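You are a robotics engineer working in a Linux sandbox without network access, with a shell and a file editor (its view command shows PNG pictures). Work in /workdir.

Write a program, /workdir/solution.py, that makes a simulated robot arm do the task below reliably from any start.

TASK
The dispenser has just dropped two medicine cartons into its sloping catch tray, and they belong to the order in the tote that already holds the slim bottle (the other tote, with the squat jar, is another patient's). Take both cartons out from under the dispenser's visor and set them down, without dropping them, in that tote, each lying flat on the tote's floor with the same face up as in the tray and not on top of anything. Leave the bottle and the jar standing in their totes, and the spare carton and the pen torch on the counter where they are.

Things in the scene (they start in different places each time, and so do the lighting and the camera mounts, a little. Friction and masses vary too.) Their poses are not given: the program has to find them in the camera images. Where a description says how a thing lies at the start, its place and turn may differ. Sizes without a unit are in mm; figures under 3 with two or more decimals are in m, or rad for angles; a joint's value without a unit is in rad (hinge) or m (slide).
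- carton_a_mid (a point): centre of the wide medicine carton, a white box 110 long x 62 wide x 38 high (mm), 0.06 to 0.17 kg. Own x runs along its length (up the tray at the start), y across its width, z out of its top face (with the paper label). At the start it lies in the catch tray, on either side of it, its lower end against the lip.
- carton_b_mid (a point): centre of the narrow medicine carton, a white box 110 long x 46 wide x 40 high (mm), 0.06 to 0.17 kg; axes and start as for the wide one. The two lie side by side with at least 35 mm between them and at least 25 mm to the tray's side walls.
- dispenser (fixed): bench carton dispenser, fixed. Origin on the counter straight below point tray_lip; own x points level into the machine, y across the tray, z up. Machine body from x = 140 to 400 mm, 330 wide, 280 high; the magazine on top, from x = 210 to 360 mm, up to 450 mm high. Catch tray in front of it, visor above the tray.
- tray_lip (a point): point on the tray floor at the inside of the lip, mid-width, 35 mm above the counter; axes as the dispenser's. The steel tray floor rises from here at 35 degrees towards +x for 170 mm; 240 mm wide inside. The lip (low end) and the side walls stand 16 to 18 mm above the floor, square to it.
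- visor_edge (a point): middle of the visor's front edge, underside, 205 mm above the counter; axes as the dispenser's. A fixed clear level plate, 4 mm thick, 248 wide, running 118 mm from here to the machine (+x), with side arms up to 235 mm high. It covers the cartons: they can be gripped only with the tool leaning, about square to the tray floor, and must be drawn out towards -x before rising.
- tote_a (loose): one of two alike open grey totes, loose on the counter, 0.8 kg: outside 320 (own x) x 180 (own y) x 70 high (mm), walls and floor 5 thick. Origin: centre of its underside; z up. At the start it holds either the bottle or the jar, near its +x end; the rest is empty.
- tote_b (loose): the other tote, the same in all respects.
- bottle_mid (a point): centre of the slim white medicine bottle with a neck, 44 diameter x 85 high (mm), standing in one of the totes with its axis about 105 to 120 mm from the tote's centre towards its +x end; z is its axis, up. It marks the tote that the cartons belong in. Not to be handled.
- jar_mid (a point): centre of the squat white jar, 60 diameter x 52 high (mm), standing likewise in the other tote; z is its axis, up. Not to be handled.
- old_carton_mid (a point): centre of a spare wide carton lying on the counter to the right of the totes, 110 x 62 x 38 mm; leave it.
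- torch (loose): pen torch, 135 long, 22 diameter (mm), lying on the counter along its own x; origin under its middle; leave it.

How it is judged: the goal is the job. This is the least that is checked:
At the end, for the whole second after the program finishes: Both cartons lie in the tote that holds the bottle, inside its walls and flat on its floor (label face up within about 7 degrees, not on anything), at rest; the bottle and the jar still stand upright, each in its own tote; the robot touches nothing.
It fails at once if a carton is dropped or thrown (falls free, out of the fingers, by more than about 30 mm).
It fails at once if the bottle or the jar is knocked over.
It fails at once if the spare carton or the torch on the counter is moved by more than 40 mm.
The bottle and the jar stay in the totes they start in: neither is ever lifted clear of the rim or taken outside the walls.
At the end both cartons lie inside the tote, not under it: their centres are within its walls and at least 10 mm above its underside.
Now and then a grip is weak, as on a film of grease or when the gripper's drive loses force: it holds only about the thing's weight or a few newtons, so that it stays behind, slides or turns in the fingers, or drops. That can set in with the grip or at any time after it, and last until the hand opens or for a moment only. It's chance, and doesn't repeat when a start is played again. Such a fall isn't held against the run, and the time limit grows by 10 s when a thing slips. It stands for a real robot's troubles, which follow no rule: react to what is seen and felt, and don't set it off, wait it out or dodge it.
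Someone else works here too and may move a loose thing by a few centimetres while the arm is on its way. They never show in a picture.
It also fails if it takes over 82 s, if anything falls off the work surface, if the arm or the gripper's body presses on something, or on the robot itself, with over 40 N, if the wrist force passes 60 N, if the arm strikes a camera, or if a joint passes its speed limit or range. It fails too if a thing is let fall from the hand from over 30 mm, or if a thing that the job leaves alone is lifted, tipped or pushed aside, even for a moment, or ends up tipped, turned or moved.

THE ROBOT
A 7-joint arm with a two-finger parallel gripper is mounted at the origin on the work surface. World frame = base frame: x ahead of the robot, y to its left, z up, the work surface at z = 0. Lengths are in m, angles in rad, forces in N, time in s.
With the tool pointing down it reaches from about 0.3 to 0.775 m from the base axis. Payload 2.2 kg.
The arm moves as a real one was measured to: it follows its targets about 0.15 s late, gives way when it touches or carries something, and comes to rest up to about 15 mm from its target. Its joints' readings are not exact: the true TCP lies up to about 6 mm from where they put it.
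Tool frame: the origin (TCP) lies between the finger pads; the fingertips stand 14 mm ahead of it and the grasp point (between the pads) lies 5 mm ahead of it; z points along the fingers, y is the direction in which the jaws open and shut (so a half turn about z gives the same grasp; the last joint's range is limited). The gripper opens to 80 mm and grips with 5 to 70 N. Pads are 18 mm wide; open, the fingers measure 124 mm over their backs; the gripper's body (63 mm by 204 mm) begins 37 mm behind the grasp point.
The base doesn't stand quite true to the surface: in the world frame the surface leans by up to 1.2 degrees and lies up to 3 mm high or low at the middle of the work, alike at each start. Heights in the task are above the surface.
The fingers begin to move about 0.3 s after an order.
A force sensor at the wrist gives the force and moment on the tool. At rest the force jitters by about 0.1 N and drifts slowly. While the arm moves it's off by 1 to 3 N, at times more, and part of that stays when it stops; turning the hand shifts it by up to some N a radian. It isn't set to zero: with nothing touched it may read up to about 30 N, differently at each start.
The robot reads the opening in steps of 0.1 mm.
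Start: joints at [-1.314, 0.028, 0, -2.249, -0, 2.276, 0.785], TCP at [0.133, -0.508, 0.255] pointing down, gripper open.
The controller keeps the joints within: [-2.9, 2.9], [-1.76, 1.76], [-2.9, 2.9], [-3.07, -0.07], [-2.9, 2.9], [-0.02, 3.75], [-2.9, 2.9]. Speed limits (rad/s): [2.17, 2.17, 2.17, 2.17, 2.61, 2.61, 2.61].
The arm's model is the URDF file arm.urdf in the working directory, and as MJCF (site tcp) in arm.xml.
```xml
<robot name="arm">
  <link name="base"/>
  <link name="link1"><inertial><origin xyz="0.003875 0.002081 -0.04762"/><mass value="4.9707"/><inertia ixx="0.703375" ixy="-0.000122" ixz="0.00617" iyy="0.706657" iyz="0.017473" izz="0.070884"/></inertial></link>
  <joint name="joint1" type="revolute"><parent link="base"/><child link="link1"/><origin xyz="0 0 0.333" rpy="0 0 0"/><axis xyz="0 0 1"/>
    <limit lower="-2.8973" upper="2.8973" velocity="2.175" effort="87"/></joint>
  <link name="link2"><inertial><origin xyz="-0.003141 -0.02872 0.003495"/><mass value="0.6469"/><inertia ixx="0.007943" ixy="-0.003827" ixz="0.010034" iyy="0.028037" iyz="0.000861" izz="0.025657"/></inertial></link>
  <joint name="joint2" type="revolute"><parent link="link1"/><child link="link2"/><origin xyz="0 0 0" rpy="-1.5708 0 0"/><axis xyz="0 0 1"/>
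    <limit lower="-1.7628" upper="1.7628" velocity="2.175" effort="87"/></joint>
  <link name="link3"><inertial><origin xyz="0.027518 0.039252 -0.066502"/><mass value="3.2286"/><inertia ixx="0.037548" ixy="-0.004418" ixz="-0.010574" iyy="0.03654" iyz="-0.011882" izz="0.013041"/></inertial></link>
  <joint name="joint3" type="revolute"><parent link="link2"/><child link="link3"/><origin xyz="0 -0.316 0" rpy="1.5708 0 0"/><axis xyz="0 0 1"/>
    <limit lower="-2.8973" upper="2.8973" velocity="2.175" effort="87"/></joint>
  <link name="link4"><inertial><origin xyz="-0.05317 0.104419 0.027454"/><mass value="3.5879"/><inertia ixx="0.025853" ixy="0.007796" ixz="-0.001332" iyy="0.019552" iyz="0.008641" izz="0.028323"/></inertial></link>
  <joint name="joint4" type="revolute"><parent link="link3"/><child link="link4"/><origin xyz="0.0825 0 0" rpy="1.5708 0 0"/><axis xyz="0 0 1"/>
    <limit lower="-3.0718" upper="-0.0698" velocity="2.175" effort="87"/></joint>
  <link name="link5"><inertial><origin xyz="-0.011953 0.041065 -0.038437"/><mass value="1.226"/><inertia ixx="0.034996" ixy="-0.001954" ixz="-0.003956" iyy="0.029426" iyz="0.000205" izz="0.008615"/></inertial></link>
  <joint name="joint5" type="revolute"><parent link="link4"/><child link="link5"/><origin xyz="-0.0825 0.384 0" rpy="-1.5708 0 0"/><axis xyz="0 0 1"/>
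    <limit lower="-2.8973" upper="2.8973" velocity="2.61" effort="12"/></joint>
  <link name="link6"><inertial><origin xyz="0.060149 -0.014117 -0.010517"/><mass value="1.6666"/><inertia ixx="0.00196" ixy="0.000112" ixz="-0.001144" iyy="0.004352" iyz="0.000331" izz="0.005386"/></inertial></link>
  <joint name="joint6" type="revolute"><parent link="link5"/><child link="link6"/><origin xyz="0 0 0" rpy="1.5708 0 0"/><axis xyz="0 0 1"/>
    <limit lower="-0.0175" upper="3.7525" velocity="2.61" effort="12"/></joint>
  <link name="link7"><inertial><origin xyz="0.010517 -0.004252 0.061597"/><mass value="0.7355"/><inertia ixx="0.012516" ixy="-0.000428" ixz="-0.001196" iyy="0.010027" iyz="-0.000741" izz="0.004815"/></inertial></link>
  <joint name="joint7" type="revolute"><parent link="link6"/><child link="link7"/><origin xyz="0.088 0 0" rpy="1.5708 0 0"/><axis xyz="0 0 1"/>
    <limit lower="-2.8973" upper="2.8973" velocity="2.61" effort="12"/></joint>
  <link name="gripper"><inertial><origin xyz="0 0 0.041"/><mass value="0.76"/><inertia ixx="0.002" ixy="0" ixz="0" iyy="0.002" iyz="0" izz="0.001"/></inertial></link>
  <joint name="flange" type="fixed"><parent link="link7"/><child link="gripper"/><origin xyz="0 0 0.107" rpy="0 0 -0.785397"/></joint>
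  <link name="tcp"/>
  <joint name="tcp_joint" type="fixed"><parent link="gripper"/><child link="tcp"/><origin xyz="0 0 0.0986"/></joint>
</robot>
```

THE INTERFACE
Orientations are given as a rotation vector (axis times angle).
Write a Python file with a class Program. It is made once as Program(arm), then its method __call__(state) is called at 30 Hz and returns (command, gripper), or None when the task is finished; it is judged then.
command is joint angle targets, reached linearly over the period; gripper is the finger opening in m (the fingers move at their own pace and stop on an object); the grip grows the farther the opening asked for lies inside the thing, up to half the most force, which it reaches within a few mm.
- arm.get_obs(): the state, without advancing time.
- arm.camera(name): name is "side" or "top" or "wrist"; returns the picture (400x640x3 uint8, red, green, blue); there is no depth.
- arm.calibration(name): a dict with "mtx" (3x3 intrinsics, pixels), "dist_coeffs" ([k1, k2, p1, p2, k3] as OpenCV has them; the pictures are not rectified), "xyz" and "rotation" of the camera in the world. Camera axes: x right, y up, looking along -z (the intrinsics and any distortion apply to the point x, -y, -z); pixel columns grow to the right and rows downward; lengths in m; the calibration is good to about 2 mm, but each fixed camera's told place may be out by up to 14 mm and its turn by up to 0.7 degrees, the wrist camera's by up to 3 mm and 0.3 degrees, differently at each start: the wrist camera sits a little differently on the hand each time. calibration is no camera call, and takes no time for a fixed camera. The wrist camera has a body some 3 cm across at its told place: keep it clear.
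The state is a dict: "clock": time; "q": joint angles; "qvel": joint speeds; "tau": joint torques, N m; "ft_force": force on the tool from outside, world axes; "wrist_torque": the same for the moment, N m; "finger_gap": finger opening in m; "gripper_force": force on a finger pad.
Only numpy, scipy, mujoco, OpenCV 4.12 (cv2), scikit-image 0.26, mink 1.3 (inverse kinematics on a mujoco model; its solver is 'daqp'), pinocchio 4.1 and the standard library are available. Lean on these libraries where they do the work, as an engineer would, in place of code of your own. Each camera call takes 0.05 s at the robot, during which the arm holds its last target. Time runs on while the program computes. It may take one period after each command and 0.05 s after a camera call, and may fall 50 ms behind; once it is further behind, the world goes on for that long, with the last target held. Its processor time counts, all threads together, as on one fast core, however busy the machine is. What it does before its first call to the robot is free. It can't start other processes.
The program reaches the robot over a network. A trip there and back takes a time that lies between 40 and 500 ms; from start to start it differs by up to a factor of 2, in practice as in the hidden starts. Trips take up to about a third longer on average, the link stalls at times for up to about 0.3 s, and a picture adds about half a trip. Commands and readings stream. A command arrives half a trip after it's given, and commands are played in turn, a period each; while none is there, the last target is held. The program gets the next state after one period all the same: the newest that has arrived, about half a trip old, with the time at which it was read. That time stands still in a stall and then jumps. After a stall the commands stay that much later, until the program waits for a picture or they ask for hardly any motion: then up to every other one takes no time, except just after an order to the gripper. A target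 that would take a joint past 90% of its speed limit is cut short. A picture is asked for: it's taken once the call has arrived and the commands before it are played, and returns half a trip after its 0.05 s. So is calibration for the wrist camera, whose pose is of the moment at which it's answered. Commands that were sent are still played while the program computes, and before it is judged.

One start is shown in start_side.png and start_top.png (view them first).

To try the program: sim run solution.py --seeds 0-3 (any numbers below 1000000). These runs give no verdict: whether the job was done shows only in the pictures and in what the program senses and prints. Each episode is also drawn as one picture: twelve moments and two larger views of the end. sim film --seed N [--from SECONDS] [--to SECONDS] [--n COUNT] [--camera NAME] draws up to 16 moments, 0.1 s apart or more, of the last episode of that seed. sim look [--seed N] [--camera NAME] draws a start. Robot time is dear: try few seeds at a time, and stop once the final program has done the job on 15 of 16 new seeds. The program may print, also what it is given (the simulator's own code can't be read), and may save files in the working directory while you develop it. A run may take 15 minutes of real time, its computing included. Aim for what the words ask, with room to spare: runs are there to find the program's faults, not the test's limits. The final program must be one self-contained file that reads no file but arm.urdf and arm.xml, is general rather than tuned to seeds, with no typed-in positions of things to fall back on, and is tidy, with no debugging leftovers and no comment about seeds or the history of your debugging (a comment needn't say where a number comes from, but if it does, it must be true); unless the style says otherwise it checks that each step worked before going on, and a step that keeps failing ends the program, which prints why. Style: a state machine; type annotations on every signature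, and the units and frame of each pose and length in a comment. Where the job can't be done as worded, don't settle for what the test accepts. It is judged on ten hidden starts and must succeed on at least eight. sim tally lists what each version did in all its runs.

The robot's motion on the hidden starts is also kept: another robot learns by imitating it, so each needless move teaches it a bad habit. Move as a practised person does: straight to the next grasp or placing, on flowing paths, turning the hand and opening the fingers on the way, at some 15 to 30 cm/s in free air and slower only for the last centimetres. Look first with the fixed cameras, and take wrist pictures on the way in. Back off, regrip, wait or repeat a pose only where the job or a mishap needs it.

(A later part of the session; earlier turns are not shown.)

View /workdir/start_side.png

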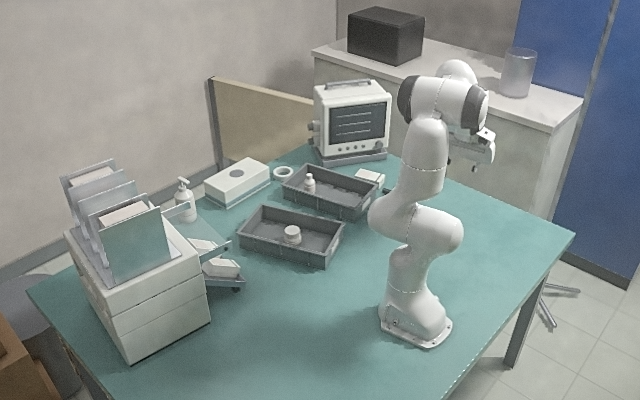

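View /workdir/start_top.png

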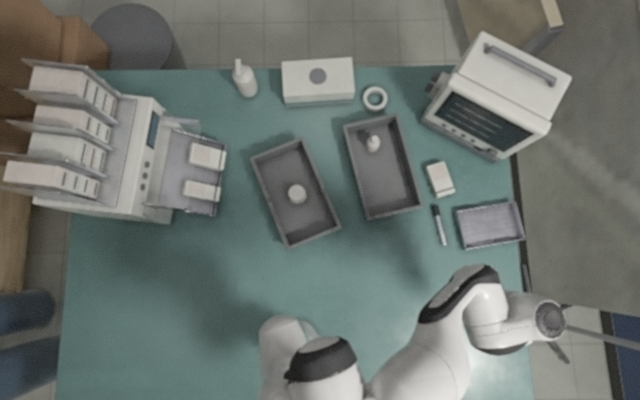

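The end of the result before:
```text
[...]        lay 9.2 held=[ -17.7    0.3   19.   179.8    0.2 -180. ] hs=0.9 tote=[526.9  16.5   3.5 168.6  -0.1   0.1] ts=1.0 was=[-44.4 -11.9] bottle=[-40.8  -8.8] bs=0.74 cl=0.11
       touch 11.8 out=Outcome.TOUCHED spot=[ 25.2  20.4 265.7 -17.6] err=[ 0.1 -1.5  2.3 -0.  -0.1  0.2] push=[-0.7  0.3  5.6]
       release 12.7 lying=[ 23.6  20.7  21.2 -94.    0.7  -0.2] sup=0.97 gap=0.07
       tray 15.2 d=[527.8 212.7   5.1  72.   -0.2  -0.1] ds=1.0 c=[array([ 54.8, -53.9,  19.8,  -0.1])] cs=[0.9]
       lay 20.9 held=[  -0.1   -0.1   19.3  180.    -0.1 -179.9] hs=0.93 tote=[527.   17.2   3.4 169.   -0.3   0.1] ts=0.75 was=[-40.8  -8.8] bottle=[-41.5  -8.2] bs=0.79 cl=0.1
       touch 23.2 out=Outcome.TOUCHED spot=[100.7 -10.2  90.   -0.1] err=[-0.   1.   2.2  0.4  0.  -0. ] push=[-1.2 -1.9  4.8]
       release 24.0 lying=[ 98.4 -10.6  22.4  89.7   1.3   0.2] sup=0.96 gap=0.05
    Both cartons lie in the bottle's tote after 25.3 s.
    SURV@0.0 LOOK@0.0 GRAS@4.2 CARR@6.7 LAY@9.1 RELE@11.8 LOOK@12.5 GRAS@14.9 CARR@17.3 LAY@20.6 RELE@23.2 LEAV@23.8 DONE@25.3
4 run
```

```bash
cd /workdir; cat > dev/t_tote.py <<'E'
from lib import *
o=[]
for f in runs()[int(sys.argv[1]):]:
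    L=load(f)
    for p in [l for l in L if l[0]=='pic' and l[4]=='LAY'][:2]:
        v,tool=wview(p);c=[c for c in p[5]['cartons'] if c['spot'] is None][0];v.hide(transform(tool@c['in_hand'],box_corners(-c['size']/2,c['size']/2)))
        t=find_tote(v,p[5]['tote'],8);b,cl=find_vessel(v,t.pose,BOTTLE_SHAPE,5,p[5]['bottle'])
        print(f[-10:-4],p6(t.pose),round(t.support,2),p6(inv(t.pose)@b.pose)[:2],p6(b.pose)[:2],round(b.support,2),round(cl,2),(v.eye(t.pose)*1000).round())
        im=big(p[2],1.5);draw(im,v,TOTE_EDGES,t.pose,f=1.5);o.append((-t.pose[2,3],im))
cv2.imwrite('pics/z.png',tile([i for _,i in sorted(o,key=lambda x:x[0])[:4]],2))
E
OMP_NUM_THREADS=1 python3 dev/t_tote.py -4
```

View /workdir/pics/z.png

```text
552252 [544.6 -87.4   6.6   4.1  -0.1  -0.2] 0.88 [-31.6 -16.3] [ 514.2 -105.9] 0.83 0.14 [  7. 129. 346.]
552252 [541.5 -92.1   1.8   4.2   0.   -0. ] 1.0 [-29.3 -14. ] [ 513.4 -108.2] 0.88 0.18 [-156.   72.  310.]
691662 [566.4  48.2   4.4 114.   -0.5  -0.1] 0.98 [-112.8  -13.9] [625.1 -49.3] 0.81 0.16 [-151.  121.  309.]
691662 [568.3  48.6   2.9 114.3  -0.1   0.1] 0.9 [-113.1  -12.9] [626.6 -49.1] 0.86 0.22 [  51. -113.  308.]
826243 [526.9  16.5   3.5 168.6  -0.1   0.1] 1.0 [-40.7  -8.8] [568.6  17.1] 0.72 0.11 [ 87.  84. 263.]
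826243 [527.   17.2   3.4 169.   -0.3   0.1] 0.75 [-41.5  -8.2] [569.3  17.3] 0.79 0.1 [  87. -118.  262.]
729149 [477.4  20.1   2.3 113.8  -0.5  -0.2] 0.93 [-78.5  23.1] [488.  -61.1] 0.82 0.18 [111. -79. 303.]
729149 [482.2  20.7   6.6 113.9  -0.2  -0. ] 0.71 [-73.9  24.5] [489.8 -56.8] 0.81 0.17 [  98. -125.  300.]
```

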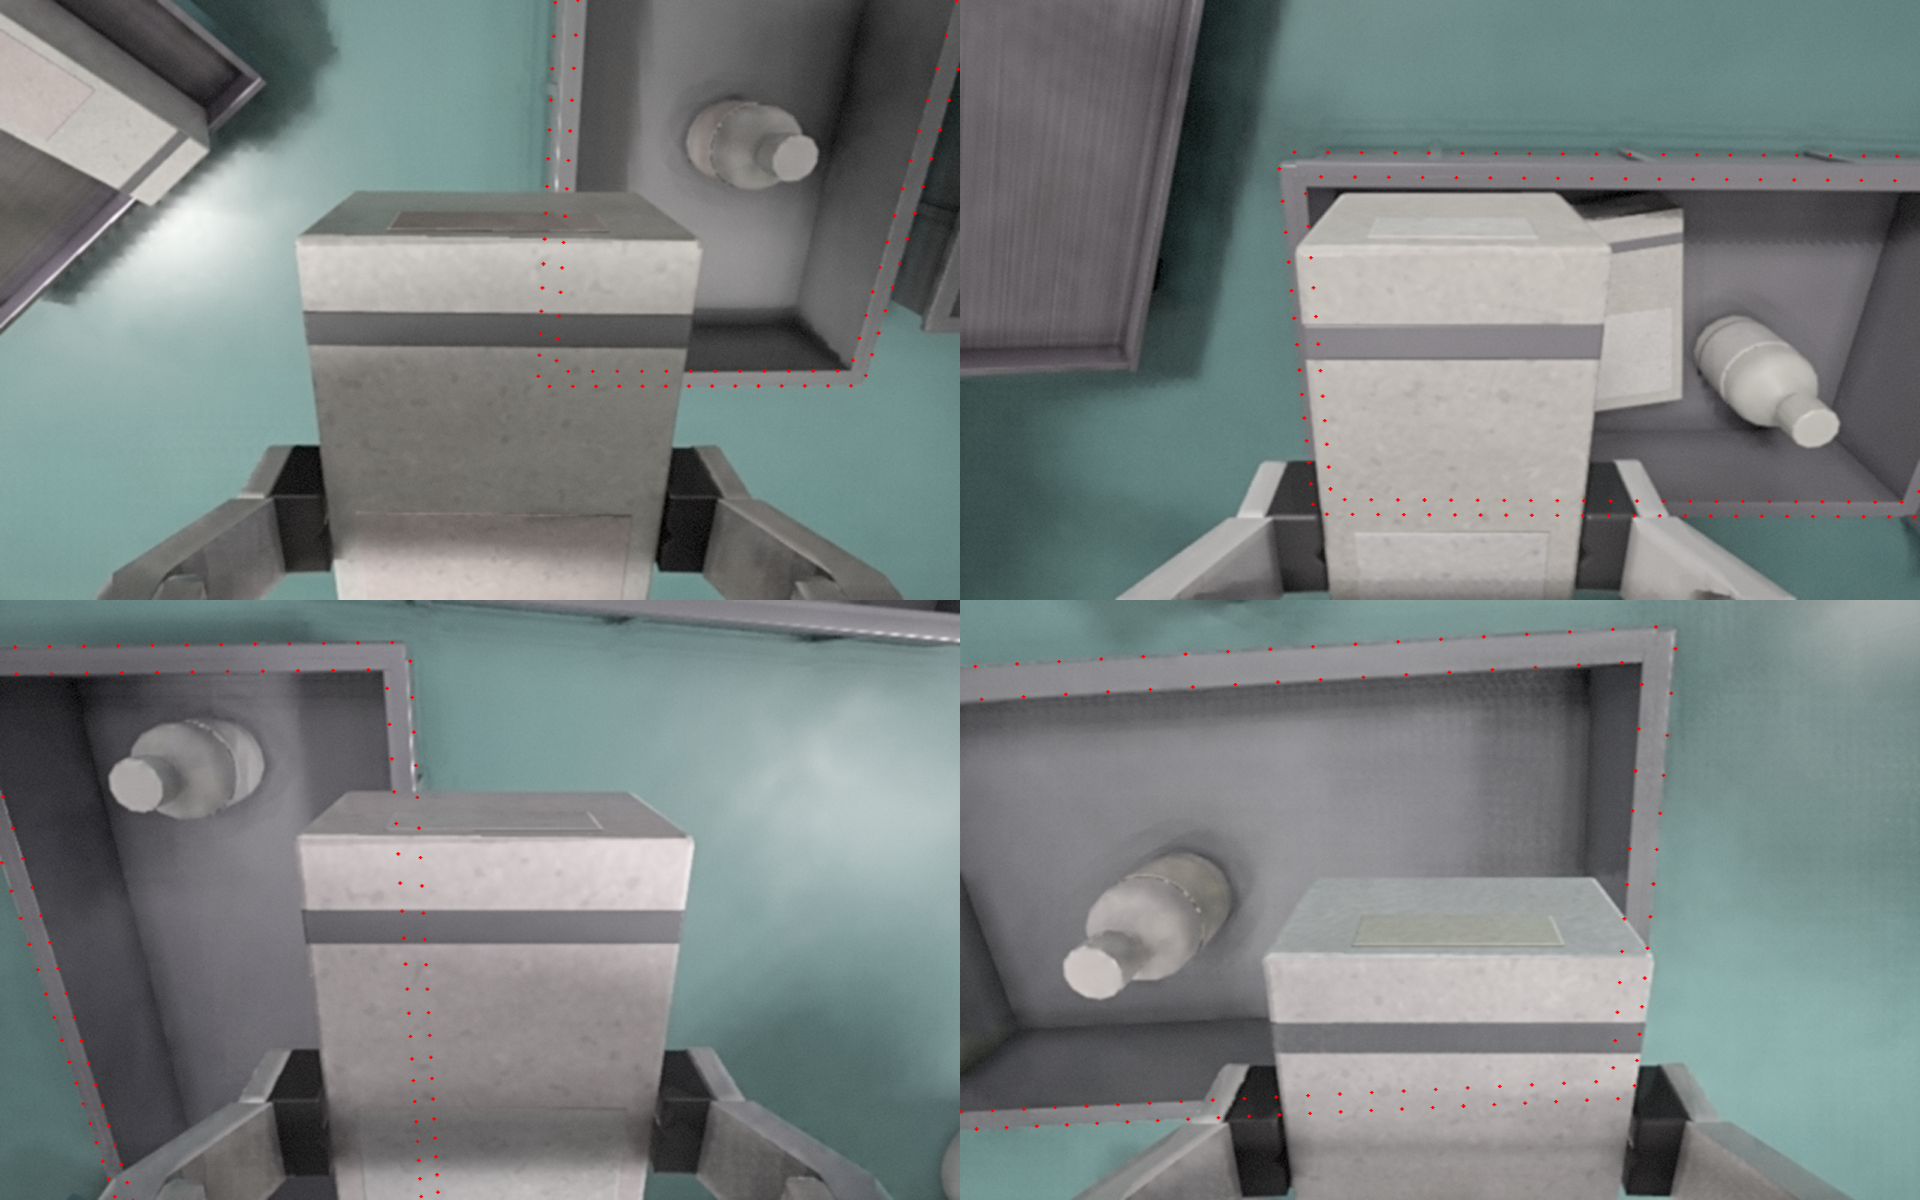

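```bash
cd /workdir; python3 - <<'E'
s=open('src/b_vision.py').read()
a=s.index("def tote_edges");b=s.index("def carton_edges")
s=s[:a]+'''def tote_edges(eye: Array | None = None) -> Edges:
    """The rim: the darker wall inside it, and the counter outside it, except along the walls whose
    outside is seen from eye (m, the tote's frame)."""
    outer = loop(rectangle(TOTE_RIM, TOTE_HEIGHT), Cue.TEALER)
    if eye is not None:
        outer = [(a, b, cue) for a, b, cue in outer if np.cross(b - a, eye - a)[2] > 0]
    return edges_of(outer + loop(rectangle(TOTE_INSIDE, TOTE_HEIGHT)[::-1], Cue.DARKER), 0.014)


'''+s[b:]
a=s.index("def find_tote(");b=s.index("def find_held_carton")
s=s[:a]+'''def find_tote(view: View, guess: Array) -> Fit:
    """A tote's pose, from a guess that may be off by several centimetres."""
    around = level_pose(*grid(span(0.066, 0.006), span(0.066, 0.006), span(0.2, 0.05)))
    spread = (0.01, 0.01, 0.001, 0.003, 0.003, 0.05)
    fits = promising_fits(view, tote_edges(view.eye(guess)), guess @ around, 7, spread, 4)
    return best_of(fit_pose(view, tote_edges(view.eye(fit.pose)), fit.pose, spread, (5, 3, 2)) for fit in fits)


'''+s[b:]
open('src/b_vision.py','w').write(s)
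E
sed -i 's/find_tote(view, self.tote, 8)/find_tote(view, self.tote)/' src/e_prog.py; sed -i "s/\['tote'\],8)/['tote'])/" dev/t_lay.py dev/t_tote.py; sed -i "s/find_tote(v,p\[5\]\['tote'\])/find_tote(v,level_pose(*p[5]['tote'][:2,3],yaw_of(p[5]['tote']),.002))/" dev/t_tote.py;  OMP_NUM_THREADS=1 python3 dev/t_tote.py 0
```

```text
628864 [488.8 -15.3   1.7  26.    0.    0. ] 0.93 [ 81.5 -31.6] [575.9  -7.9] 0.53 0.09 [  2. -86. 267.]
114195 [477.4  20.1   1.5 113.8  -0.1  -0.1] 0.95 [-79.1  23.2] [488.1 -61.7] 0.85 0.18 [105. -82. 305.]
114195 [476.1  20.    1.5 114.   -0.1   0. ] 1.0 [-79.2  23.1] [487.2 -61.8] 0.82 0.12 [ 37.  -3. 268.]
831270 [420.1  73.1   3.6 117.6  -0.1   0.1] 0.93 [ 85.8 -32.1] [408.8 164. ] 0.64 0.18 [  -2. -126.  265.]
831270 [420.6  73.8   2.8 117.6  -0.5   0.1] 0.99 [ 86.  -31.3] [408.5 164.5] 0.75 0.12 [ 57. -83. 266.]
225685 [ 467.5 -224.     2.3  154.8   -0.    -0. ] 0.92 [-60.5  42.8] [ 504.2 -288.5] 0.76 0.1 [ 87.  50. 305.]
316203 [477.4  19.9   1.6 113.9  -0.2  -0.1] 0.94 [-79.   23.3] [488.1 -61.8] 0.82 0.18 [109. -79. 305.]
845484 [ 467.6 -223.8    2.2  154.8   -0.    -0. ] 0.86 [-60.7  43.3] [ 504.1 -288.8] 0.76 0.1 [ 86.  50. 305.]
531787 [420.1  73.    3.6 117.6  -0.1   0.1] 0.96 [ 86.  -32.1] [408.7 164. ] 0.65 0.18 [  -4. -126.  264.]
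531787 [421.3  74.7   3.2 117.1  -0.1  -0.1] 1.0 [ 85.9 -31.7] [410.3 165.7] 0.81 0.23 [ 15.  58. 268.]
050588 [488.5 -14.3   1.6  25.8  -0.    0.3] 0.93 [ 82.2 -31.5] [576.2  -6.9] 0.61 0.16 [ -23. -106.  268.]
050588 [488.3 -14.1   1.2  26.1   0.1  -0. ] 0.87 [ 81.7 -32. ] [575.8  -6.9] 0.61 0.11 [ -6. -82. 268.]
457879 [527.7   4.4   2.  113.8   0.    0. ] 0.45 [-91.7  11.3] [554.3 -84.1] 0.63 0.02 [-169.  224.  269.]
457879 [526.1   8.4   2.  113.8  -0.    0. ] 0.53 [-97.6  15.6] [551.2 -87.2] 0.67 0.02 [-174.  225.  270.]
260591 [414.8 -14.8   2.  114.5   0.    0. ] 0.3 [-135.    0.] [ 470.8 -137.6] 0.0 0.01 [-74.  99. 266.]
260591 [437.3 -64.7   1.9 116.   -0.   -0. ] 0.4 [-134.9   27.2] [ 472.1 -197.9] 0.11 -0.0 [-17.  99. 266.]
496402 [ 544.1 -131.     2.     4.1    0.     0. ] 0.63 [-57.2 -56.8] [ 491.1 -191.7] 0.28 0.02 [ -62. -147.  269.]
496402 [ 490.6 -121.9    2.1    9.6    0.     0. ] 0.31 [-50.9 -47.6] [ 448.3 -177.4] 0.5 0.03 [-280.  -27.  271.]
238943 [460.1 -21.    2.  155.7  -0.    0. ] 0.1 [-98.3 -20. ] [557.9 -43.3] 0.11 0.0 [ 56. 328. 265.]
238943 [566.8 -64.4   2.  178.    0.    0. ] 0.11 [-24.6   3.6] [591.3 -68.9] 0.44 0.02 [285. 243. 265.]
809432 [ 415.3 -324.6    2.     2.6    0.    -0. ] 0.34 [66.4 30.8] [ 480.3 -290.9] 0.22 0.01 [-252. -217.  266.]
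809432 [ 403.3 -325.     2.     2.7   -0.    -0. ] 0.38 [77.2 31. ] [ 478.9 -290.4] 0.17 0.01 [-242. -217.  266.]
976804 [489.8  -4.5   2.  168.2  -0.    0. ] 0.0 [-128.1  -20.5] [619.4 -10.6] 0.0 -0.0 [148.  96. 269.]
976804 [475.8  -8.2   2.  165.7  -0.   -0. ] 0.0 [-128.1  -20.5] [604.9 -20. ] 0.0 0.0 [131.  96. 268.]
517908 [ 564.3 -412.     1.7   22.    -0.    -0. ] 0.49 [55.4 41.1] [ 600.3 -353.2] 0.0 -0.0 [-268. -156.  266.]
517908 [ 558.7 -409.7    2.    24.1    0.    -0. ] 0.45 [55.4 41.1] [ 592.5 -349.7] 0.0 0.0 [-270. -150.  265.]
601274 [ 522.5 -102.2    2.    49.6   -0.     0. ] 0.52 [ 41.5 -17.1] [562.4 -81.7] 0.0 0.0 [-325.  -50.  268.]
601274 [551.9 -69.7   2.1  48.7  -0.    0. ] 0.52 [ 41.5 -17.1] [592.2 -49.7] 0.0 0.0 [-369.  -54.  268.]
552252 [541.3 -92.3   0.7   4.   -0.    0.1] 1.0 [-28.8 -14.5] [ 513.6 -108.8] 0.89 0.17 [ 10. 136. 351.]
552252 [541.5 -92.    1.7   4.2   0.    0.1] 1.0 [-29.2 -14. ] [ 513.4 -108.2] 0.88 0.18 [-156.   72.  310.]
691662 [568.   48.4   2.6 113.8  -0.2  -0. ] 1.0 [-112.5  -13.5] [625.7 -49.1] 0.83 0.16 [-152.  123.  309.]
691662 [567.8  48.5   2.6 114.3   0.   -0.1] 0.89 [-113.4  -13.7] [627.  -49.2] 0.83 0.22 [  50. -115.  308.]
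826243 [526.8  16.7   3.2 168.7  -0.    0. ] 1.0 [-41.2  -9. ] [569.   17.4] 0.72 0.11 [ 87.  84. 264.]
826243 [525.7  15.6   1.2 168.8  -0.1  -0.1] 0.93 [-44.1  -9.1] [570.8  16. ] 0.82 0.1 [  86. -120.  264.]
729149 [477.3  19.9   1.6 113.9  -0.2  -0.1] 0.93 [-79.   23.3] [488.1 -61.8] 0.82 0.18 [109. -79. 305.]
729149 [476.8  19.8   1.1 114.   -0.1  -0.1] 1.0 [-79.7  23.1] [488.2 -62.4] 0.89 0.19 [  96. -131.  305.]
```

```bash
cd /workdir; python3 - <<'E'
s=open('src/a_base.py').read()
s=s.replace("MACHINE_FRONT, MACHINE_HALF_WIDTH, MACHINE_HEIGHT = 0.140, 0.165, 0.280","MACHINE_FRONT, MACHINE_HALF_WIDTH, MACHINE_HEIGHT = 0.140, 0.165, 0.280\nVISOR = (0.022, -0.128, 0.205), (0.140, 0.128, 0.235)  # opposite corners, with its side arms")
s=s.replace("CARTON_HALF_LENGTH = 0.055\n","")
open('src/a_base.py','w').write(s)

s=open('src/b_vision.py').read()
s=s.replace("(0.01, 0.01, 0.001, 0.003, 0.003, 0.05)","(0.01, 0.01, 0.0015, 0.003, 0.003, 0.05)")
s=s.replace('''def promising_fits(''','''def promising_poses(view: View, edges: Edges, candidates: Array, blur: int, count: int, apart: float) -> list[Array]:
    """The few best of the candidate poses, each at least apart (m) from the others."""
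    scores = edge_scores(view, Edges(*(column[::2] for column in edges)), candidates, blur)
    chosen = []
    for _ in range(count):
        chosen.append(candidates[scores.argmax()])
        scores[np.linalg.norm(candidates[:, :3] - chosen[-1][:3], axis=1) @ (0.03, 0.03, 0, 1) < apart] = -2
    return chosen


def promising_fits(''')
a=s.index("    sparse = Edges(");b=s.index("    return sorted(fits",a)
s=s[:a]+'''    fits = [fit_pose(view, edges, start, spread, (blur + 3, blur + 1, 3, 2))
            for start in promising_poses(view, edges, candidates, blur, tries, 0.008)]
'''+s[b:]
s=s.rstrip()+'''


def refit_carton(view: View, size: Array, guess: Array) -> Fit:
    """A carton's pose, however it leans, from a guess that is within a centimetre or two."""
    around = level_pose(*grid(span(0.021, 0.003), span(0.021, 0.003), span(0.15, 0.05), span(0.008, 0.008)))
    spread = (0.004, 0.004, 0.004, 0.04, 0.04, 0.05)
    starts = [guess, *promising_poses(view, carton_edges(size), guess @ around, 4, 4, 0.005)]
    fit = best_of(fit_carton(view, size, start, spread, (9, 7, 5, 4, 3)) for start in starts)
    return fit_carton(view, size, fit.pose, spread, (3, 2, 2))


def find_stray_carton(view: View, size: Array, near: Array, allowed: Callable[[Array], Array]) -> Fit:
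    """A carton that has fallen within some 20 cm of near (m, world): flat, or leaning on something.

    allowed: which of a stack of positions (m, world) may be the carton's.
    """
    half, eye = size / 2, view.camera[:3, 3]
    x, y, yaw = grid(span(0.2, 0.009), span(0.2, 0.009), np.radians(np.arange(0, 180, 15)))
    flat = level_pose(near[0] + x, near[1] + y, yaw, TOTE_FLOOR + half[2])
    flat = flat[allowed(flat[:, :3, 3]) & view.sees(view.project(flat[:, :3, 3]))]
    if len(flat) == 0:
        return Fit(pose(near), 0.0, 0.0)
    outlines = [edges_of(loop(rectangle(half, half[2]), cue), 0.008) for cue in (Cue.DARKER, Cue.TEALER)]
    seeds = [seed for outline in outlines for seed in promising_poses(view, outline, flat, 7, 3, 0.05)]
    x, y, yaw, pitch, roll = grid(span(0.012, 0.006), span(0.012, 0.006), np.add.outer((0, np.pi), span(0.13, 0.13)).ravel(),
                                  span(0.66, 0.22), span(0.6, 0.3))
    leans = level_pose(x, y, yaw) @ pose(rotvec=np.c_[roll, pitch, 0 * yaw])
    fits = []
    for seed in seeds:  # each lean rests on its lowest corner, and shows its top face where the seed does
        candidates = seed @ leans
        to_top = transform(candidates, (0, 0, half[2])) - candidates[:, :3, 3]
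        ray = candidates[:, :3, 3] + (0, 0, half[2]) - eye
        height = TOTE_FLOOR + np.abs(candidates[:, 2, :3]) @ half + to_top[:, 2]
        candidates[:, :3, 3] = eye + ray * ((height - eye[2]) / ray[:, 2])[:, None] - to_top
        fits += [fit_carton(view, size, start, (0.005, 0.005, 0.01, 0.12, 0.12, 0.08), (7, 6, 4, 3, 2))
                 for start in promising_poses(view, carton_edges(size), candidates, 3, 4, 0.008)]
    return refit_carton(view, size, best_of(fits).pose)


def label_up(view: View, size: Array, carton: Array) -> bool:
    """Whether the stripe is where it should be if the face that was fitted is the top one."""
    x, y = grid((STRIPE_X[0] - 0.004, np.mean(STRIPE_X), STRIPE_X[1] + 0.004), span(0.016, 0.004))
    before, stripe, after = sample(view.light, view.project(transform(
        carton, np.c_[x, y, 0 * x + size[2] / 2]))).reshape(3, -1)
    return bool(np.median(np.minimum(before, after) - stripe) > 0.08)


'''
open('src/b_vision.py','w').write(s)

s=open('src/c_plan.py').read()
s+='''# ---------------------------------------------------------------------------------------------
# Choosing a grip
# ---------------------------------------------------------------------------------------------

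class Block(NamedTuple):
    """A box that the hand must keep out of."""
    frame: Array  # pose
    low: Sequence[float] | Array  # m, opposite corners in that frame
    high: Sequence[float] | Array


def tote_blocks(tote: Array) -> list[Block]:
    (x, y), (far_x, far_y) = TOTE_INSIDE, TOTE_RIM
    return [Block(tote @ level_pose(0, 0, turn), low, (far_x, far_y, TOTE_HEIGHT))
            for turn in (0, np.pi) for low in ((x, -far_y, 0), (-far_x, y, 0))]


def dispenser_blocks(dispenser: Array) -> list[Block]:
    tray, y, wall = dispenser @ TRAY, TRAY_HALF_WIDTH, TRAY_WALL
    return [Block(dispenser, *VISOR),
            Block(dispenser, (MACHINE_FRONT, -MACHINE_HALF_WIDTH, 0), (0.4, MACHINE_HALF_WIDTH, MACHINE_HEIGHT)),
            Block(tray, (-wall, -y, -0.03), (0.17, y, 0)), Block(tray, (-wall, -y, 0), (0, y, LIP_HEIGHT)),
            *(Block(tray, (0, side, 0), (0.17, side + wall, TRAY_WALL_HEIGHT)) for side in (-y - wall, y))]


def vessel_block(base: Array, shape: Sequence[tuple[float, float]]) -> Block:
    radius = shape[0][1]
    return Block(base, (-radius, -radius, 0), (radius, radius, shape[-1][0]))


def hand_points(opening: float) -> Array:
    """Points (m, tool frame) over the parts of the hand, camera and wrist that might meet something."""
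    x, z, share, side = grid(span(FINGER_HALF_WIDTH, 0.01), np.linspace(-0.032, FINGERTIP, 7), (0, 0.5, 1), (-1, 1))
    thickness = np.interp(z, (-0.02, 0), (FINGER_THICKNESS, FINGERTIP_THICKNESS))
    body = np.stack(grid(span(HAND_HALF[0], 0.009), span(HAND_HALF[1], 0.009), (-0.032, -0.065, -0.098)), 1)
    camera = np.stack(grid(*[span(CAMERA_RADIUS, 0.01)] * 3), 1) + (CAMERA_REACH, 0, -0.078)
    turn, back = grid(np.linspace(0, 2 * np.pi, 24), (-0.1, -0.13, -0.16))
    wrist = np.c_[0.045 * np.cos(turn), 0.045 * np.sin(turn), back]
    return np.vstack([np.c_[x, side * (opening / 2 + share * thickness), z], body, camera, wrist])


def hand_clearance(tool: Array, opening: float, blocks: Sequence[Block]) -> float:
    """The least distance (m) between the hand and the blocks as it comes in along its fingers."""
    points = np.vstack([transform(tool @ pose((0, 0, -back)), hand_points(opening)) for back in (0, 0.02, 0.06, 0.11)])
    least = points[:, 2].min() - TOTE_FLOOR
    for block in blocks:
        local = transform(inv(block.frame), points)
        outside = np.maximum(block.low - local, local - block.high)
        least = min(least, (np.linalg.norm(np.maximum(outside, 0), axis=1) + np.minimum(outside.max(1), 0)).min())
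    return float(least)


def choose_grip(carton: Array, size: Array, offset: float, blocks: Sequence[Block]) -> tuple[Array, float] | None:
    """The tool's pose in a carton's frame and the opening (m) to come in with: at the wished offset
    (m) and square to the carton, unless that is blocked. None if every way is."""
    best, least = None, 0.0005
    for lean, place, slack in product((0, 0.17, -0.17), (offset, 0.0, -0.018, 0.018), (0.02, 0.01)):
        grip = tool_on_carton(size, place) @ pose((0, 0, PAD_CENTRE), (0, lean, 0)) @ pose((0, 0, -PAD_CENTRE))
        opening = min(size[1] + slack, MAX_OPENING)
        clearance = hand_clearance(carton @ grip, opening, blocks)
        if clearance > 0.004:
            return grip, opening
        if clearance > least:
            best, least = (grip, opening), clearance
    return best


'''
open('src/c_plan.py','w').write(s)

s=open('src/e_prog.py').read()
s=s.replace('''    SEARCH = auto()  # find a carton that got away
''','''    SET_ASIDE = auto()  # put a carton that has turned in the fingers on the counter, to grip it anew
    SEARCH = auto()  # find a carton that got away
    INSPECT = auto()  # look closely at a carton that isn't in its place in the tray
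''').replace("Step.SEARCH: self.search, Step.LEAVE","Step.SET_ASIDE: self.set_aside, Step.SEARCH: self.search, Step.INSPECT: self.inspect,\n            Step.LEAVE")
s=s.replace("FLAT = np.radians(4)","FLAT = np.radians(5)\nPRESSABLE = np.radians(12)  # a carton turned this far in the fingers can still be pressed level")
s=s.replace("    pose: Array | None = None  # where it was last seen lying","    pose: Array | None = None  # where it was last seen lying, or where it left the hand")
s=s.replace('''        self.elbow_room = np.zeros''','''        self.jar = np.eye(4)
        self.elbow_room = np.zeros''')
s=s.replace('''        bare = cv2''','''        self.jar = jars[1 - ours][0].pose
        bare = cv2''')
s=s.replace("(0.19, 0.23, 0.27)","(0.18, 0.21, 0.25)")
s=s.replace('''        beside = transform(inv(self.dispenser), points)
''','').replace('''barred = ((beside[:, 0] > -0.11) & (np.abs(beside[:, 1]) < 0.3) | (radius < 0.34)''','''barred = ((self.depth_at_dispenser(points) > 0) | (radius < 0.34)''')
s=s.replace('''    def best_spot(self, offsets: Sequence[float], wrist: float) -> Array:
        """Where the present carton should go, given how it may be held and the last joint's angle."""
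        laid = [(carton.spot, carton.size) for carton in self.cartons if carton.spot is not None]
        around = Surroundings(self.tote, self.bottle, laid, self.elbow_room, wrist)
        next_size = self.to_do[1].size if len(self.to_do) > 1 else None
        choice = choose_spot(self.carton.size, offsets, next_size, around)
''','''    def depth_at_dispenser(self, points: Array) -> Array:
        """How far (m) TCP positions (m, world) lie within the zone where a turning hand might hit the visor."""
        local = transform(inv(self.dispenser), points)
        return np.where(np.abs(local[..., 1]) < 0.3, np.maximum(local[..., 0] + 0.11, 0), 0.0)

    def room_at(self, points: Array) -> Array:
        """The distance (m) from points (m, world) to the things that stood on the counter, totes aside."""
        cells = (points[:, :2] - (MAP_X[0], MAP_Y[0])) / MAP_CELL
        return map_coordinates(self.elbow_room, cells.T, order=1, mode="nearest")

    def obstacles(self) -> list[Block]:
        blocks = [*dispenser_blocks(self.dispenser), *tote_blocks(self.tote), *tote_blocks(self.other_tote),
                  vessel_block(self.tote @ pose((*self.bottle, TOTE_FLOOR)), BOTTLE_SHAPE), vessel_block(self.jar, JAR_SHAPE)]
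        return blocks + [Block(other.pose, -other.size / 2, other.size / 2) for other in self.cartons
                         if other is not self.carton and other.pose is not None]

    def surroundings(self, wrist: float) -> Surroundings:
        laid = [(carton.spot, carton.size) for carton in self.cartons if carton.spot is not None]
        return Surroundings(self.tote, self.bottle, laid, self.elbow_room, wrist)

    def best_spot(self, offsets: Sequence[float], wrist: float) -> Array:
        """Where the present carton should go, given how it may be held and the last joint's angle."""
        next_size = self.to_do[1].size if len(self.to_do) > 1 else None
        choice = choose_spot(self.carton.size, offsets, next_size, self.surroundings(wrist))
''')
s=s.replace('''    # -- Looking ---''','''    def spot_of(self, carton: Array) -> Array | None:
        """The spot of the present carton at this pose, if that is flat on the tote's floor."""
        lying = inv(self.tote) @ carton
        if (tilt_of(lying) > FLAT or abs(lying[2, 3] - TOTE_FLOOR - self.carton.size[2] / 2) > 0.009
                or (np.abs(lying[:2, 3]) > TOTE_INSIDE).any()):
            return None
        return np.array([*lying[:2, 3], yaw_of(lying), 0])

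    # -- Looking ---''')
a=s.index("    def back_off(");b=s.index("    # -- The steps")
s=s[:a]+'''    def lower(self, tool: Array, early: float = 0.0) -> Doing:
        """Bring the held carton over its place and down until it touches. Returns the Outcome.

        tool: the pose at which it should rest. early: how much higher (m) one end will touch; from
        there on the carton is pressed until it is level.
        """
        def limit() -> float:
            height = self.tool[2, 3] - tool[2, 3]
            if height > early + 0.012:
                return 0.7 * BUMP_FORCE
            return PRESS_FORCE if early > 0.003 and height > 0.002 else TOUCH_FORCE

        return (yield from self.move(
            Waypoint(raised(tool, HOVER_HEIGHT - tool[2, 3]), 0.2, self.posture_for(tool)),
            Waypoint(raised(tool, early + 0.011), 0.10), Waypoint(raised(tool, -0.012), TOUCH_SPEED), limit=limit))

    def posture_for(self, tool: Array) -> Array:
        """Joint angles (rad) for a tool pose, as near to the present ones as may be."""
        here, found = self.servo.wanted[-1], []
        for near in (upright_posture(tool), leaning_posture(tool)):
            with suppress(Unreachable):
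                found.append(self.kinematics.solve(tool, near))
        if not found:
            return self.kinematics.solve(tool, here)
        return min(found, key=lambda q: np.abs(q - here).sum() + 2 * abs(q[2]))

    def clear_of_visor(self, tool: Array) -> Array:
        """The tool pose, drawn back from the dispenser if the hand couldn't turn there."""
        return pose(-self.dispenser[:3, 0] * self.depth_at_dispenser(tool[:3, 3])) @ tool

    def withdraw(self) -> None:
        """Begin the next move by retreating along the fingers, clear of the totes and the bottle."""
        here = self.kinematics.tool(self.servo.wanted[-1])
        distance = max(HOVER_HEIGHT - here[2, 3], 0.0) / max(-here[2, 2], 0.5)
        self.way_out = [Waypoint(here @ pose((0, 0, -distance)), 0.16)]

    def after_slip(self) -> Step:
        """The carton has left the fingers: look for it, first in the tray if that is below."""
        carton = self.carton
        carton.pose, carton.in_hand = self.tool @ carton.in_hand, None
        carton.in_tray = carton.in_tray and self.depth_at_dispenser(self.tool[:3, 3]) > 0.03
        self.opening = carton.size[1] + 0.01
        self.withdraw()
        return self.retry(f"the {carton.name} carton slipped out", Step.LOOK_IN_TRAY if carton.in_tray else Step.SEARCH)

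'''+s[b:]
a=s.index("    def look_in_tray(")
s=s[:a]+'''    def look_in_tray(self) -> Doing:
        carton, tray = self.carton, self.dispenser @ TRAY
        across = 0.0 if carton.pose is None else np.clip(0.5 * (inv(tray) @ carton.pose)[1, 3], -0.03, 0.03)
        across += 0.02 * self.failures[self.step, carton.name]  # another angle, if one showed nothing
        viewpoint = tray @ pose((TRAY_VIEW_X, across, TRAY_VIEW_Z)) @ INTO_TRAY
        if (yield from self.move(Waypoint(viewpoint, FREE_SPEED, leaning_posture(viewpoint)))) is not Outcome.ARRIVED:
            self.withdraw()
            return self.retry("bumped into something", Step.LOOK_IN_TRAY)
        view = self.hide_fingers(self.wrist_view())
        dispenser = find_tray(view, self.dispenser)
        if dispenser.support < GOOD_FIT:
            return self.retry("can't see the tray", Step.LOOK_IN_TRAY)
        self.dispenser = dispenser.pose
        waiting = [other for other in self.to_do if other.in_tray]
        fits = find_cartons_in_tray(view, self.dispenser, [other.size for other in waiting])
        self.note("tray", d=p6(self.dispenser), ds=dispenser.support, c=[p6(inv(self.dispenser @ TRAY) @ f.pose)[:4] for f in fits], cs=[round(f.support,2) for f in fits])
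        for other, fit in zip(waiting, fits):
            if fit.support > GOOD_FIT:
                other.pose = fit.pose
        if fits[0].support > GOOD_FIT:
            return Step.GRASP
        if self.failures[self.step, carton.name] or self.failures[Step.CARRY, carton.name]:
            carton.in_tray, carton.pose = False, self.dispenser
        return self.retry(f"the {carton.name} carton isn't in its place in the tray",
                          Step.LOOK_IN_TRAY if carton.in_tray else Step.SEARCH)

    def plan_grip(self) -> tuple[Array, float]:
        """The tool's pose in the carton's frame, and the opening (m), that suit its place in the tote."""
        carton = self.carton
        carton.goal = self.best_spot(GRIP_OFFSETS, WRIST_RANGE)
        choice = choose_grip(carton.pose, carton.size, carton.goal[3], self.obstacles())
        if choice is None:
            raise GiveUp(f"the fingers can't get at the {carton.name} carton where it lies")
        return choice

    def grasp(self) -> Doing:
        carton, width = self.carton, self.carton.size[1]
        grip, opening = self.plan_grip()
        tool, look_again = carton.pose @ grip, Step.LOOK_IN_TRAY if carton.in_tray else Step.INSPECT
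        self.opening, squeeze = opening, width - 0.03
        outcome = yield from self.move(Waypoint(tool @ pose((0, 0, -0.04)), 0.2), Waypoint(tool, 0.08),
                                       limit=lambda: 0.6 * BUMP_FORCE, opening_on_arrival=squeeze)
        if outcome is not Outcome.ARRIVED:
            self.opening = opening
            self.withdraw()
            return self.retry(f"a finger met something at the {carton.name} carton", look_again)
        yield from self.work_fingers(squeeze)
        if abs(self.state["finger_gap"] - width) < 0.004 and self.state["gripper_force"] < FIRM_GRIP:
            self.retry(f"the grip on the {carton.name} carton is weak", Step.GRASP)
            yield from self.work_fingers(width + 2 * RELEASE_GAP)
            yield from self.work_fingers(squeeze)
        if abs(self.state["finger_gap"] - width) > 0.004:
            yield from self.work_fingers(opening)
            self.withdraw()
            return self.retry(f"missed the {carton.name} carton", look_again)
        carton.in_hand = inv(grip)
        if self.depth_at_dispenser(tool[:3, 3]) > 0.07:  # up over the lip, then out from under the visor
            up_tray, _, off_tray = (self.dispenser @ TRAY)[:3, :3].T
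            self.way_out = [Waypoint(pose(0.002 * up_tray + 0.055 * off_tray) @ tool, NEAR_SPEED),
                            Waypoint(pose(-0.045 * up_tray + 0.14 * off_tray) @ tool, 0.22)]
        else:
            self.withdraw()
            self.way_out.append(Waypoint(self.clear_of_visor(self.way_out[0].tool), 0.22))
        return Step.CARRY

    def carry(self) -> Doing:
        carton = self.carton
        goal = self.lying_at(carton.goal) @ tool_on_carton(carton.size, carton.goal[3])
        viewpoint = self.tote_viewpoint(self.way_out[-1].tool if self.way_out else self.tool, goal)
        outcome = yield from self.move(Waypoint(viewpoint, FREE_SPEED, upright_posture(viewpoint)))
        if outcome is Outcome.LOST_CARTON:
            return self.after_slip()
        if outcome is Outcome.TOUCHED:
            self.way_out = [Waypoint(self.clear_of_visor(raised(self.tool, 0.02)), NEAR_SPEED)]
            return self.retry("bumped into something", Step.CARRY)
        carton.in_tray = False
        return Step.LAY

    def lay(self) -> Doing:
        carton, half = self.carton, self.carton.size / 2
        view = self.wrist_view()
        if self.carton_lost():
            return self.after_slip()
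        held = find_held_carton(view, self.tool, carton.size, carton.in_hand)
        if held.support < 0.55:
            self.poor_viewpoints.append(self.tool[:3, 3])
            return self.retry(f"can't make out the {carton.name} carton in the hand", Step.CARRY)
        carton.in_hand = inv(self.tool) @ held.pose
        self.hide_fingers(view).hide(transform(held.pose, box_corners(-half, half)))
        tote = find_tote(view, self.tote)
        bottle, clarity = find_vessel(view, tote.pose, BOTTLE_SHAPE, 5, self.bottle)
        self.note("lay", held=p6(carton.in_hand), hs=held.support, tote=p6(tote.pose), ts=tote.support, was=self.bottle*1000, bottle=p6(inv(tote.pose) @ bottle.pose)[:2], bs=bottle.support, cl=clarity)
        turned = tilt_of(carton.in_hand @ INTO_TRAY)
        if turned > PRESSABLE:
            return self.retry(f"the {carton.name} carton has turned in the fingers", Step.SET_ASIDE)
        if tote.support < 0.65 or bottle.support < 0.45 or clarity < 0.04:
            self.poor_viewpoints.append(self.tool[:3, 3])
            return self.retry("can't make out the tote and the bottle", Step.CARRY)
        self.tote, self.bottle, self.poor_viewpoints = tote.pose, (inv(tote.pose) @ bottle.pose)[:2, 3], []

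        # The hand must stay upright over the rim, so a slightly turned carton is levelled about the pads.
        grip = pose(transform(inv(carton.in_hand), (0, 0, PAD_CENTRE)) + (0, 0, PAD_CENTRE), (0, np.pi, 0))
        carton.goal = self.best_spot([grip[0, 3]], self.q[6])
        tool = self.lying_at(carton.goal) @ grip
        outcome = yield from self.lower(tool, (half[0] + abs(grip[0, 3])) * np.sin(turned))
        self.note("touch", out=outcome, spot=carton.goal*[1000,1000,57.3,1000], err=p6(inv(tool) @ self.tool), push=self.push())
        if outcome is Outcome.LOST_CARTON:
            return self.after_slip()
        if self.tool[2, 3] > tool[2, 3] + 0.008:
            self.withdraw()
            return self.retry(f"the {carton.name} carton met something on its way down", Step.CARRY)
        return Step.RELEASE

    def release(self) -> Doing:
        carton = self.carton
        expected, carton.in_hand = carton.in_hand, None
        yield from self.work_fingers(carton.size[1] + 2 * RELEASE_GAP + 0.002)
        view = self.wrist_view()
        view.look_into(self.tote)
        fit = find_held_carton(view, self.tool, carton.size, expected)
        self.note("release", lying=p6(inv(self.tote) @ fit.pose), sup=fit.support)
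        self.withdraw()
        spot = self.spot_of(fit.pose) if fit.support > 0.6 else None
        if spot is None:
            carton.pose = self.lying_at(carton.goal)
            return self.retry(f"the {carton.name} carton doesn't seem to lie flat", Step.INSPECT)
        carton.pose, carton.spot = fit.pose, spot
        return Step.LOOK_IN_TRAY if self.to_do else Step.LEAVE

    def set_aside(self) -> Doing:
        carton, here = self.carton, self.tool
        points = MAP_POINTS[::3, ::3].reshape(-1, 3)
        room = self.room_at(points)
        for tote in (self.tote, self.other_tote):
            beyond = np.abs(transform(inv(tote), points)[:, :2]) - TOTE_RIM
            room = np.minimum(room, np.linalg.norm(np.maximum(beyond, 0), axis=1) - 0.01)
        radius = np.linalg.norm(points[:, :2], axis=1)
        merit = np.minimum(room, 0.13) - 0.05 * np.linalg.norm(points - here[:3, 3], axis=1)
        merit[(radius < 0.35) | (radius > 0.65) | (self.depth_at_dispenser(points) > 0) | (room < 0.08)] = -np.inf
        for (x, y, _), turn in product(points[np.argsort(-merit)[:min(8, np.isfinite(merit).sum())]], (0, 0.8, -0.8, 1.6, -1.6)):
            lying = level_pose(x, y, yaw_of(here @ carton.in_hand) + turn, self.tote[2, 3] + carton.size[2] / 2)
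            tool = lying @ inv(carton.in_hand)
            if hand_clearance(tool, MAX_OPENING, self.obstacles()) > 0.015:
                with suppress(Unreachable):
                    if (yield from self.lower(tool)) is Outcome.LOST_CARTON:
                        return self.after_slip()
                    break
        else:
            raise GiveUp(f"no free place on the counter to grip the {carton.name} carton anew")
        if self.tool[2, 3] > tool[2, 3] + 0.015:
            self.withdraw()
            return self.retry(f"the {carton.name} carton met something on its way down", Step.CARRY)
        carton.pose, carton.in_hand = lying, None
        yield from self.work_fingers(carton.size[1] + 0.016)
        self.withdraw()
        return Step.INSPECT

    def search(self) -> Doing:
        carton = self.carton
        attempt = self.failures[self.step, carton.name]
        shift = (0.12 if attempt else 0.0) * np.array([np.cos(2.1 * attempt), np.sin(2.1 * attempt)])
        x, y = carton.pose[:2, 3] + shift
        viewpoint = self.clear_of_visor(level_pose(x, y, yaw_of(self.tool), 0.25) @ pose(rotvec=(np.pi, 0, 0)))
        viewpoint[:2, 3] *= np.clip(radius := np.linalg.norm(viewpoint[:2, 3]), 0.36, 0.66) / radius
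        yield from self.move(Waypoint(viewpoint, FREE_SPEED, self.posture_for(viewpoint)))
        view = self.hide_fingers(self.wrist_view())
        for other in self.cartons:
            if other is not carton and other.pose is not None:
                view.hide(transform(other.pose, box_corners(-other.size / 2, other.size / 2)))

        def allowed(points: Array) -> Array:  # not where the spare carton, or another thing, has been all along
            return (self.room_at(points) > 0) | (self.depth_at_dispenser(points) > 0)

        fit = find_stray_carton(view, carton.size, np.array([x, y, 0.0]), allowed)
        self.note("search", at=p6(fit.pose), sup=fit.support, ev=fit.evidence, up=label_up(view, carton.size, fit.pose))
        if fit.support < 0.6 or not label_up(view, carton.size, fit.pose):
            return self.retry(f"can't find the {carton.name} carton lying label up", Step.SEARCH)
        carton.pose = fit.pose
        tote = find_tote(view, self.tote)
        if tote.support > 0.8 and tote.evidence > 400:
            self.tote = tote.pose
        return Step.INSPECT

    def inspect(self) -> Doing:
        carton = self.carton
        choice = choose_grip(carton.pose, carton.size, 0.0, self.obstacles())
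        viewpoint = carton.pose @ (choice[0] if choice else tool_on_carton(carton.size, 0.0)) @ pose((0, 0, -0.11))
        viewpoint = viewpoint if choice else self.clear_of_visor(viewpoint)
        posture = self.posture_for(viewpoint)
        outcome = yield from self.move(Waypoint(self.clear_of_visor(viewpoint), FREE_SPEED, posture),
                                       Waypoint(viewpoint, NEAR_SPEED))
        if outcome is not Outcome.ARRIVED:
            self.withdraw()
            return self.retry("bumped into something", Step.SEARCH)
        view = self.hide_fingers(self.wrist_view())
        fit = refit_carton(view, carton.size, carton.pose)
        self.note("inspect", at=p6(fit.pose), sup=fit.support, up=label_up(view, carton.size, fit.pose))
        if fit.support < 0.6 or not label_up(view, carton.size, fit.pose):
            return self.retry(f"can't make out the {carton.name} carton", Step.SEARCH)
        carton.pose, spot = fit.pose, self.spot_of(fit.pose)
        if spot is None:
            return Step.GRASP
        carton.spot = spot  # it lies as it should; leave it there if the other still has room
        if not self.to_do:
            return Step.LEAVE
        choice = choose_spot(self.carton.size, GRIP_OFFSETS, None, self.surroundings(WRIST_RANGE))
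        if choice is not None and choice[1] > 0.005:
            return Step.LOOK_IN_TRAY
        carton.spot = None
        return Step.GRASP

    def leave(self) -> Doing:
        if (yield from self.move()) is not Outcome.ARRIVED:
            raise GiveUp("the hand caught on something on its way out of the tote")
        return Step.DONE

    def note(self, *a, **k): pass
'''
s=s.replace('''            if opening_on_arrival is not None''','''            if self.carton.in_hand is None and self.opening > 0.05 and tick == clear_at:
                self.opening = min(self.carton.size[1] + 0.02, MAX_OPENING)
            if opening_on_arrival is not None''') if False else s
open('src/e_prog.py','w').write(s)
s=open('src/a_base.py').read().replace("from dataclasses","from contextlib import suppress\nfrom dataclasses");open('src/a_base.py','w').write(s)
s=open('src/e_prog.py').read()
s=s.replace("return np.array([bearing, 0.2, 0, -2.2, 0, 2.4, wrist_angle(tool[:3, 3], yaw_of(tool))])","return np.array([bearing, 0.2, 0, -2.2, 0, 2.4, np.clip(wrist_angle(tool[:3, 3], yaw_of(tool)), -2.75, 2.75)])")
open('src/e_prog.py','w').write(s)
E
cat > dev/t_stray.py <<'E'
from lib import *
import time
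from multiprocessing import Pool
# stray finder on any recorded picture that shows a carton in the tray
def job(a):
    f,i=a;p=[l for l in load(f) if l[0]=='pic' and l[4]=='LOOK_IN_TRAY'][i];v,tool=wview(p);D=find_tray(v,p[5]['disp']).pose;sz=[c['size'] for c in p[5]['cartons'] if c['spot'] is None]
    F=find_cartons_in_tray(v,D,sz)
    if len(F)>1:v.hide(transform(F[1].pose,box_corners(-sz[1]/2,sz[1]/2)))
    t0=time.process_time();g=find_stray_carton(v,sz[0],D[:3,3],lambda p:p[:,0]>0);t0=time.process_time()-t0
    return p6(inv(F[0].pose)@g.pose),round(g.support,2),label_up(v,sz[0],g.pose),round(t0,2)
for r in Pool(4).map(job,[(f,i) for f in runs()[-4:] for i in(0,1)]):print(*r)
E
OMP_NUM_THREADS=1 python3 dev/t_stray.py
```

```text
[-12.5  27.7 -39.5 -87.8   9.9  17.7] 0.65 True 0.71
[-2.1  0.6  3.5 -0.8  1.8 -2.6] 0.92 True 0.58
[-113.   -38.7   26.  -133.7  -15.7  -65.9] 0.71 True 0.65
[-40.7  38.1 -61.4 -87.   13.3 -25.9] 0.66 True 0.55
[ -15.5 -167.9  -38.8    2.6   -3.8  -29.6] 0.61 False 0.63
[-26.6 140.3 -43.7 -89.5   1.2  13.1] 0.53 True 0.62
[ -13.3 -166.9  -57.2  -10.    17.9  -19.8] 0.72 False 0.7
[-138.3   80.4   51.5  106.2   -9.    52.7] 0.78 True 0.66
```

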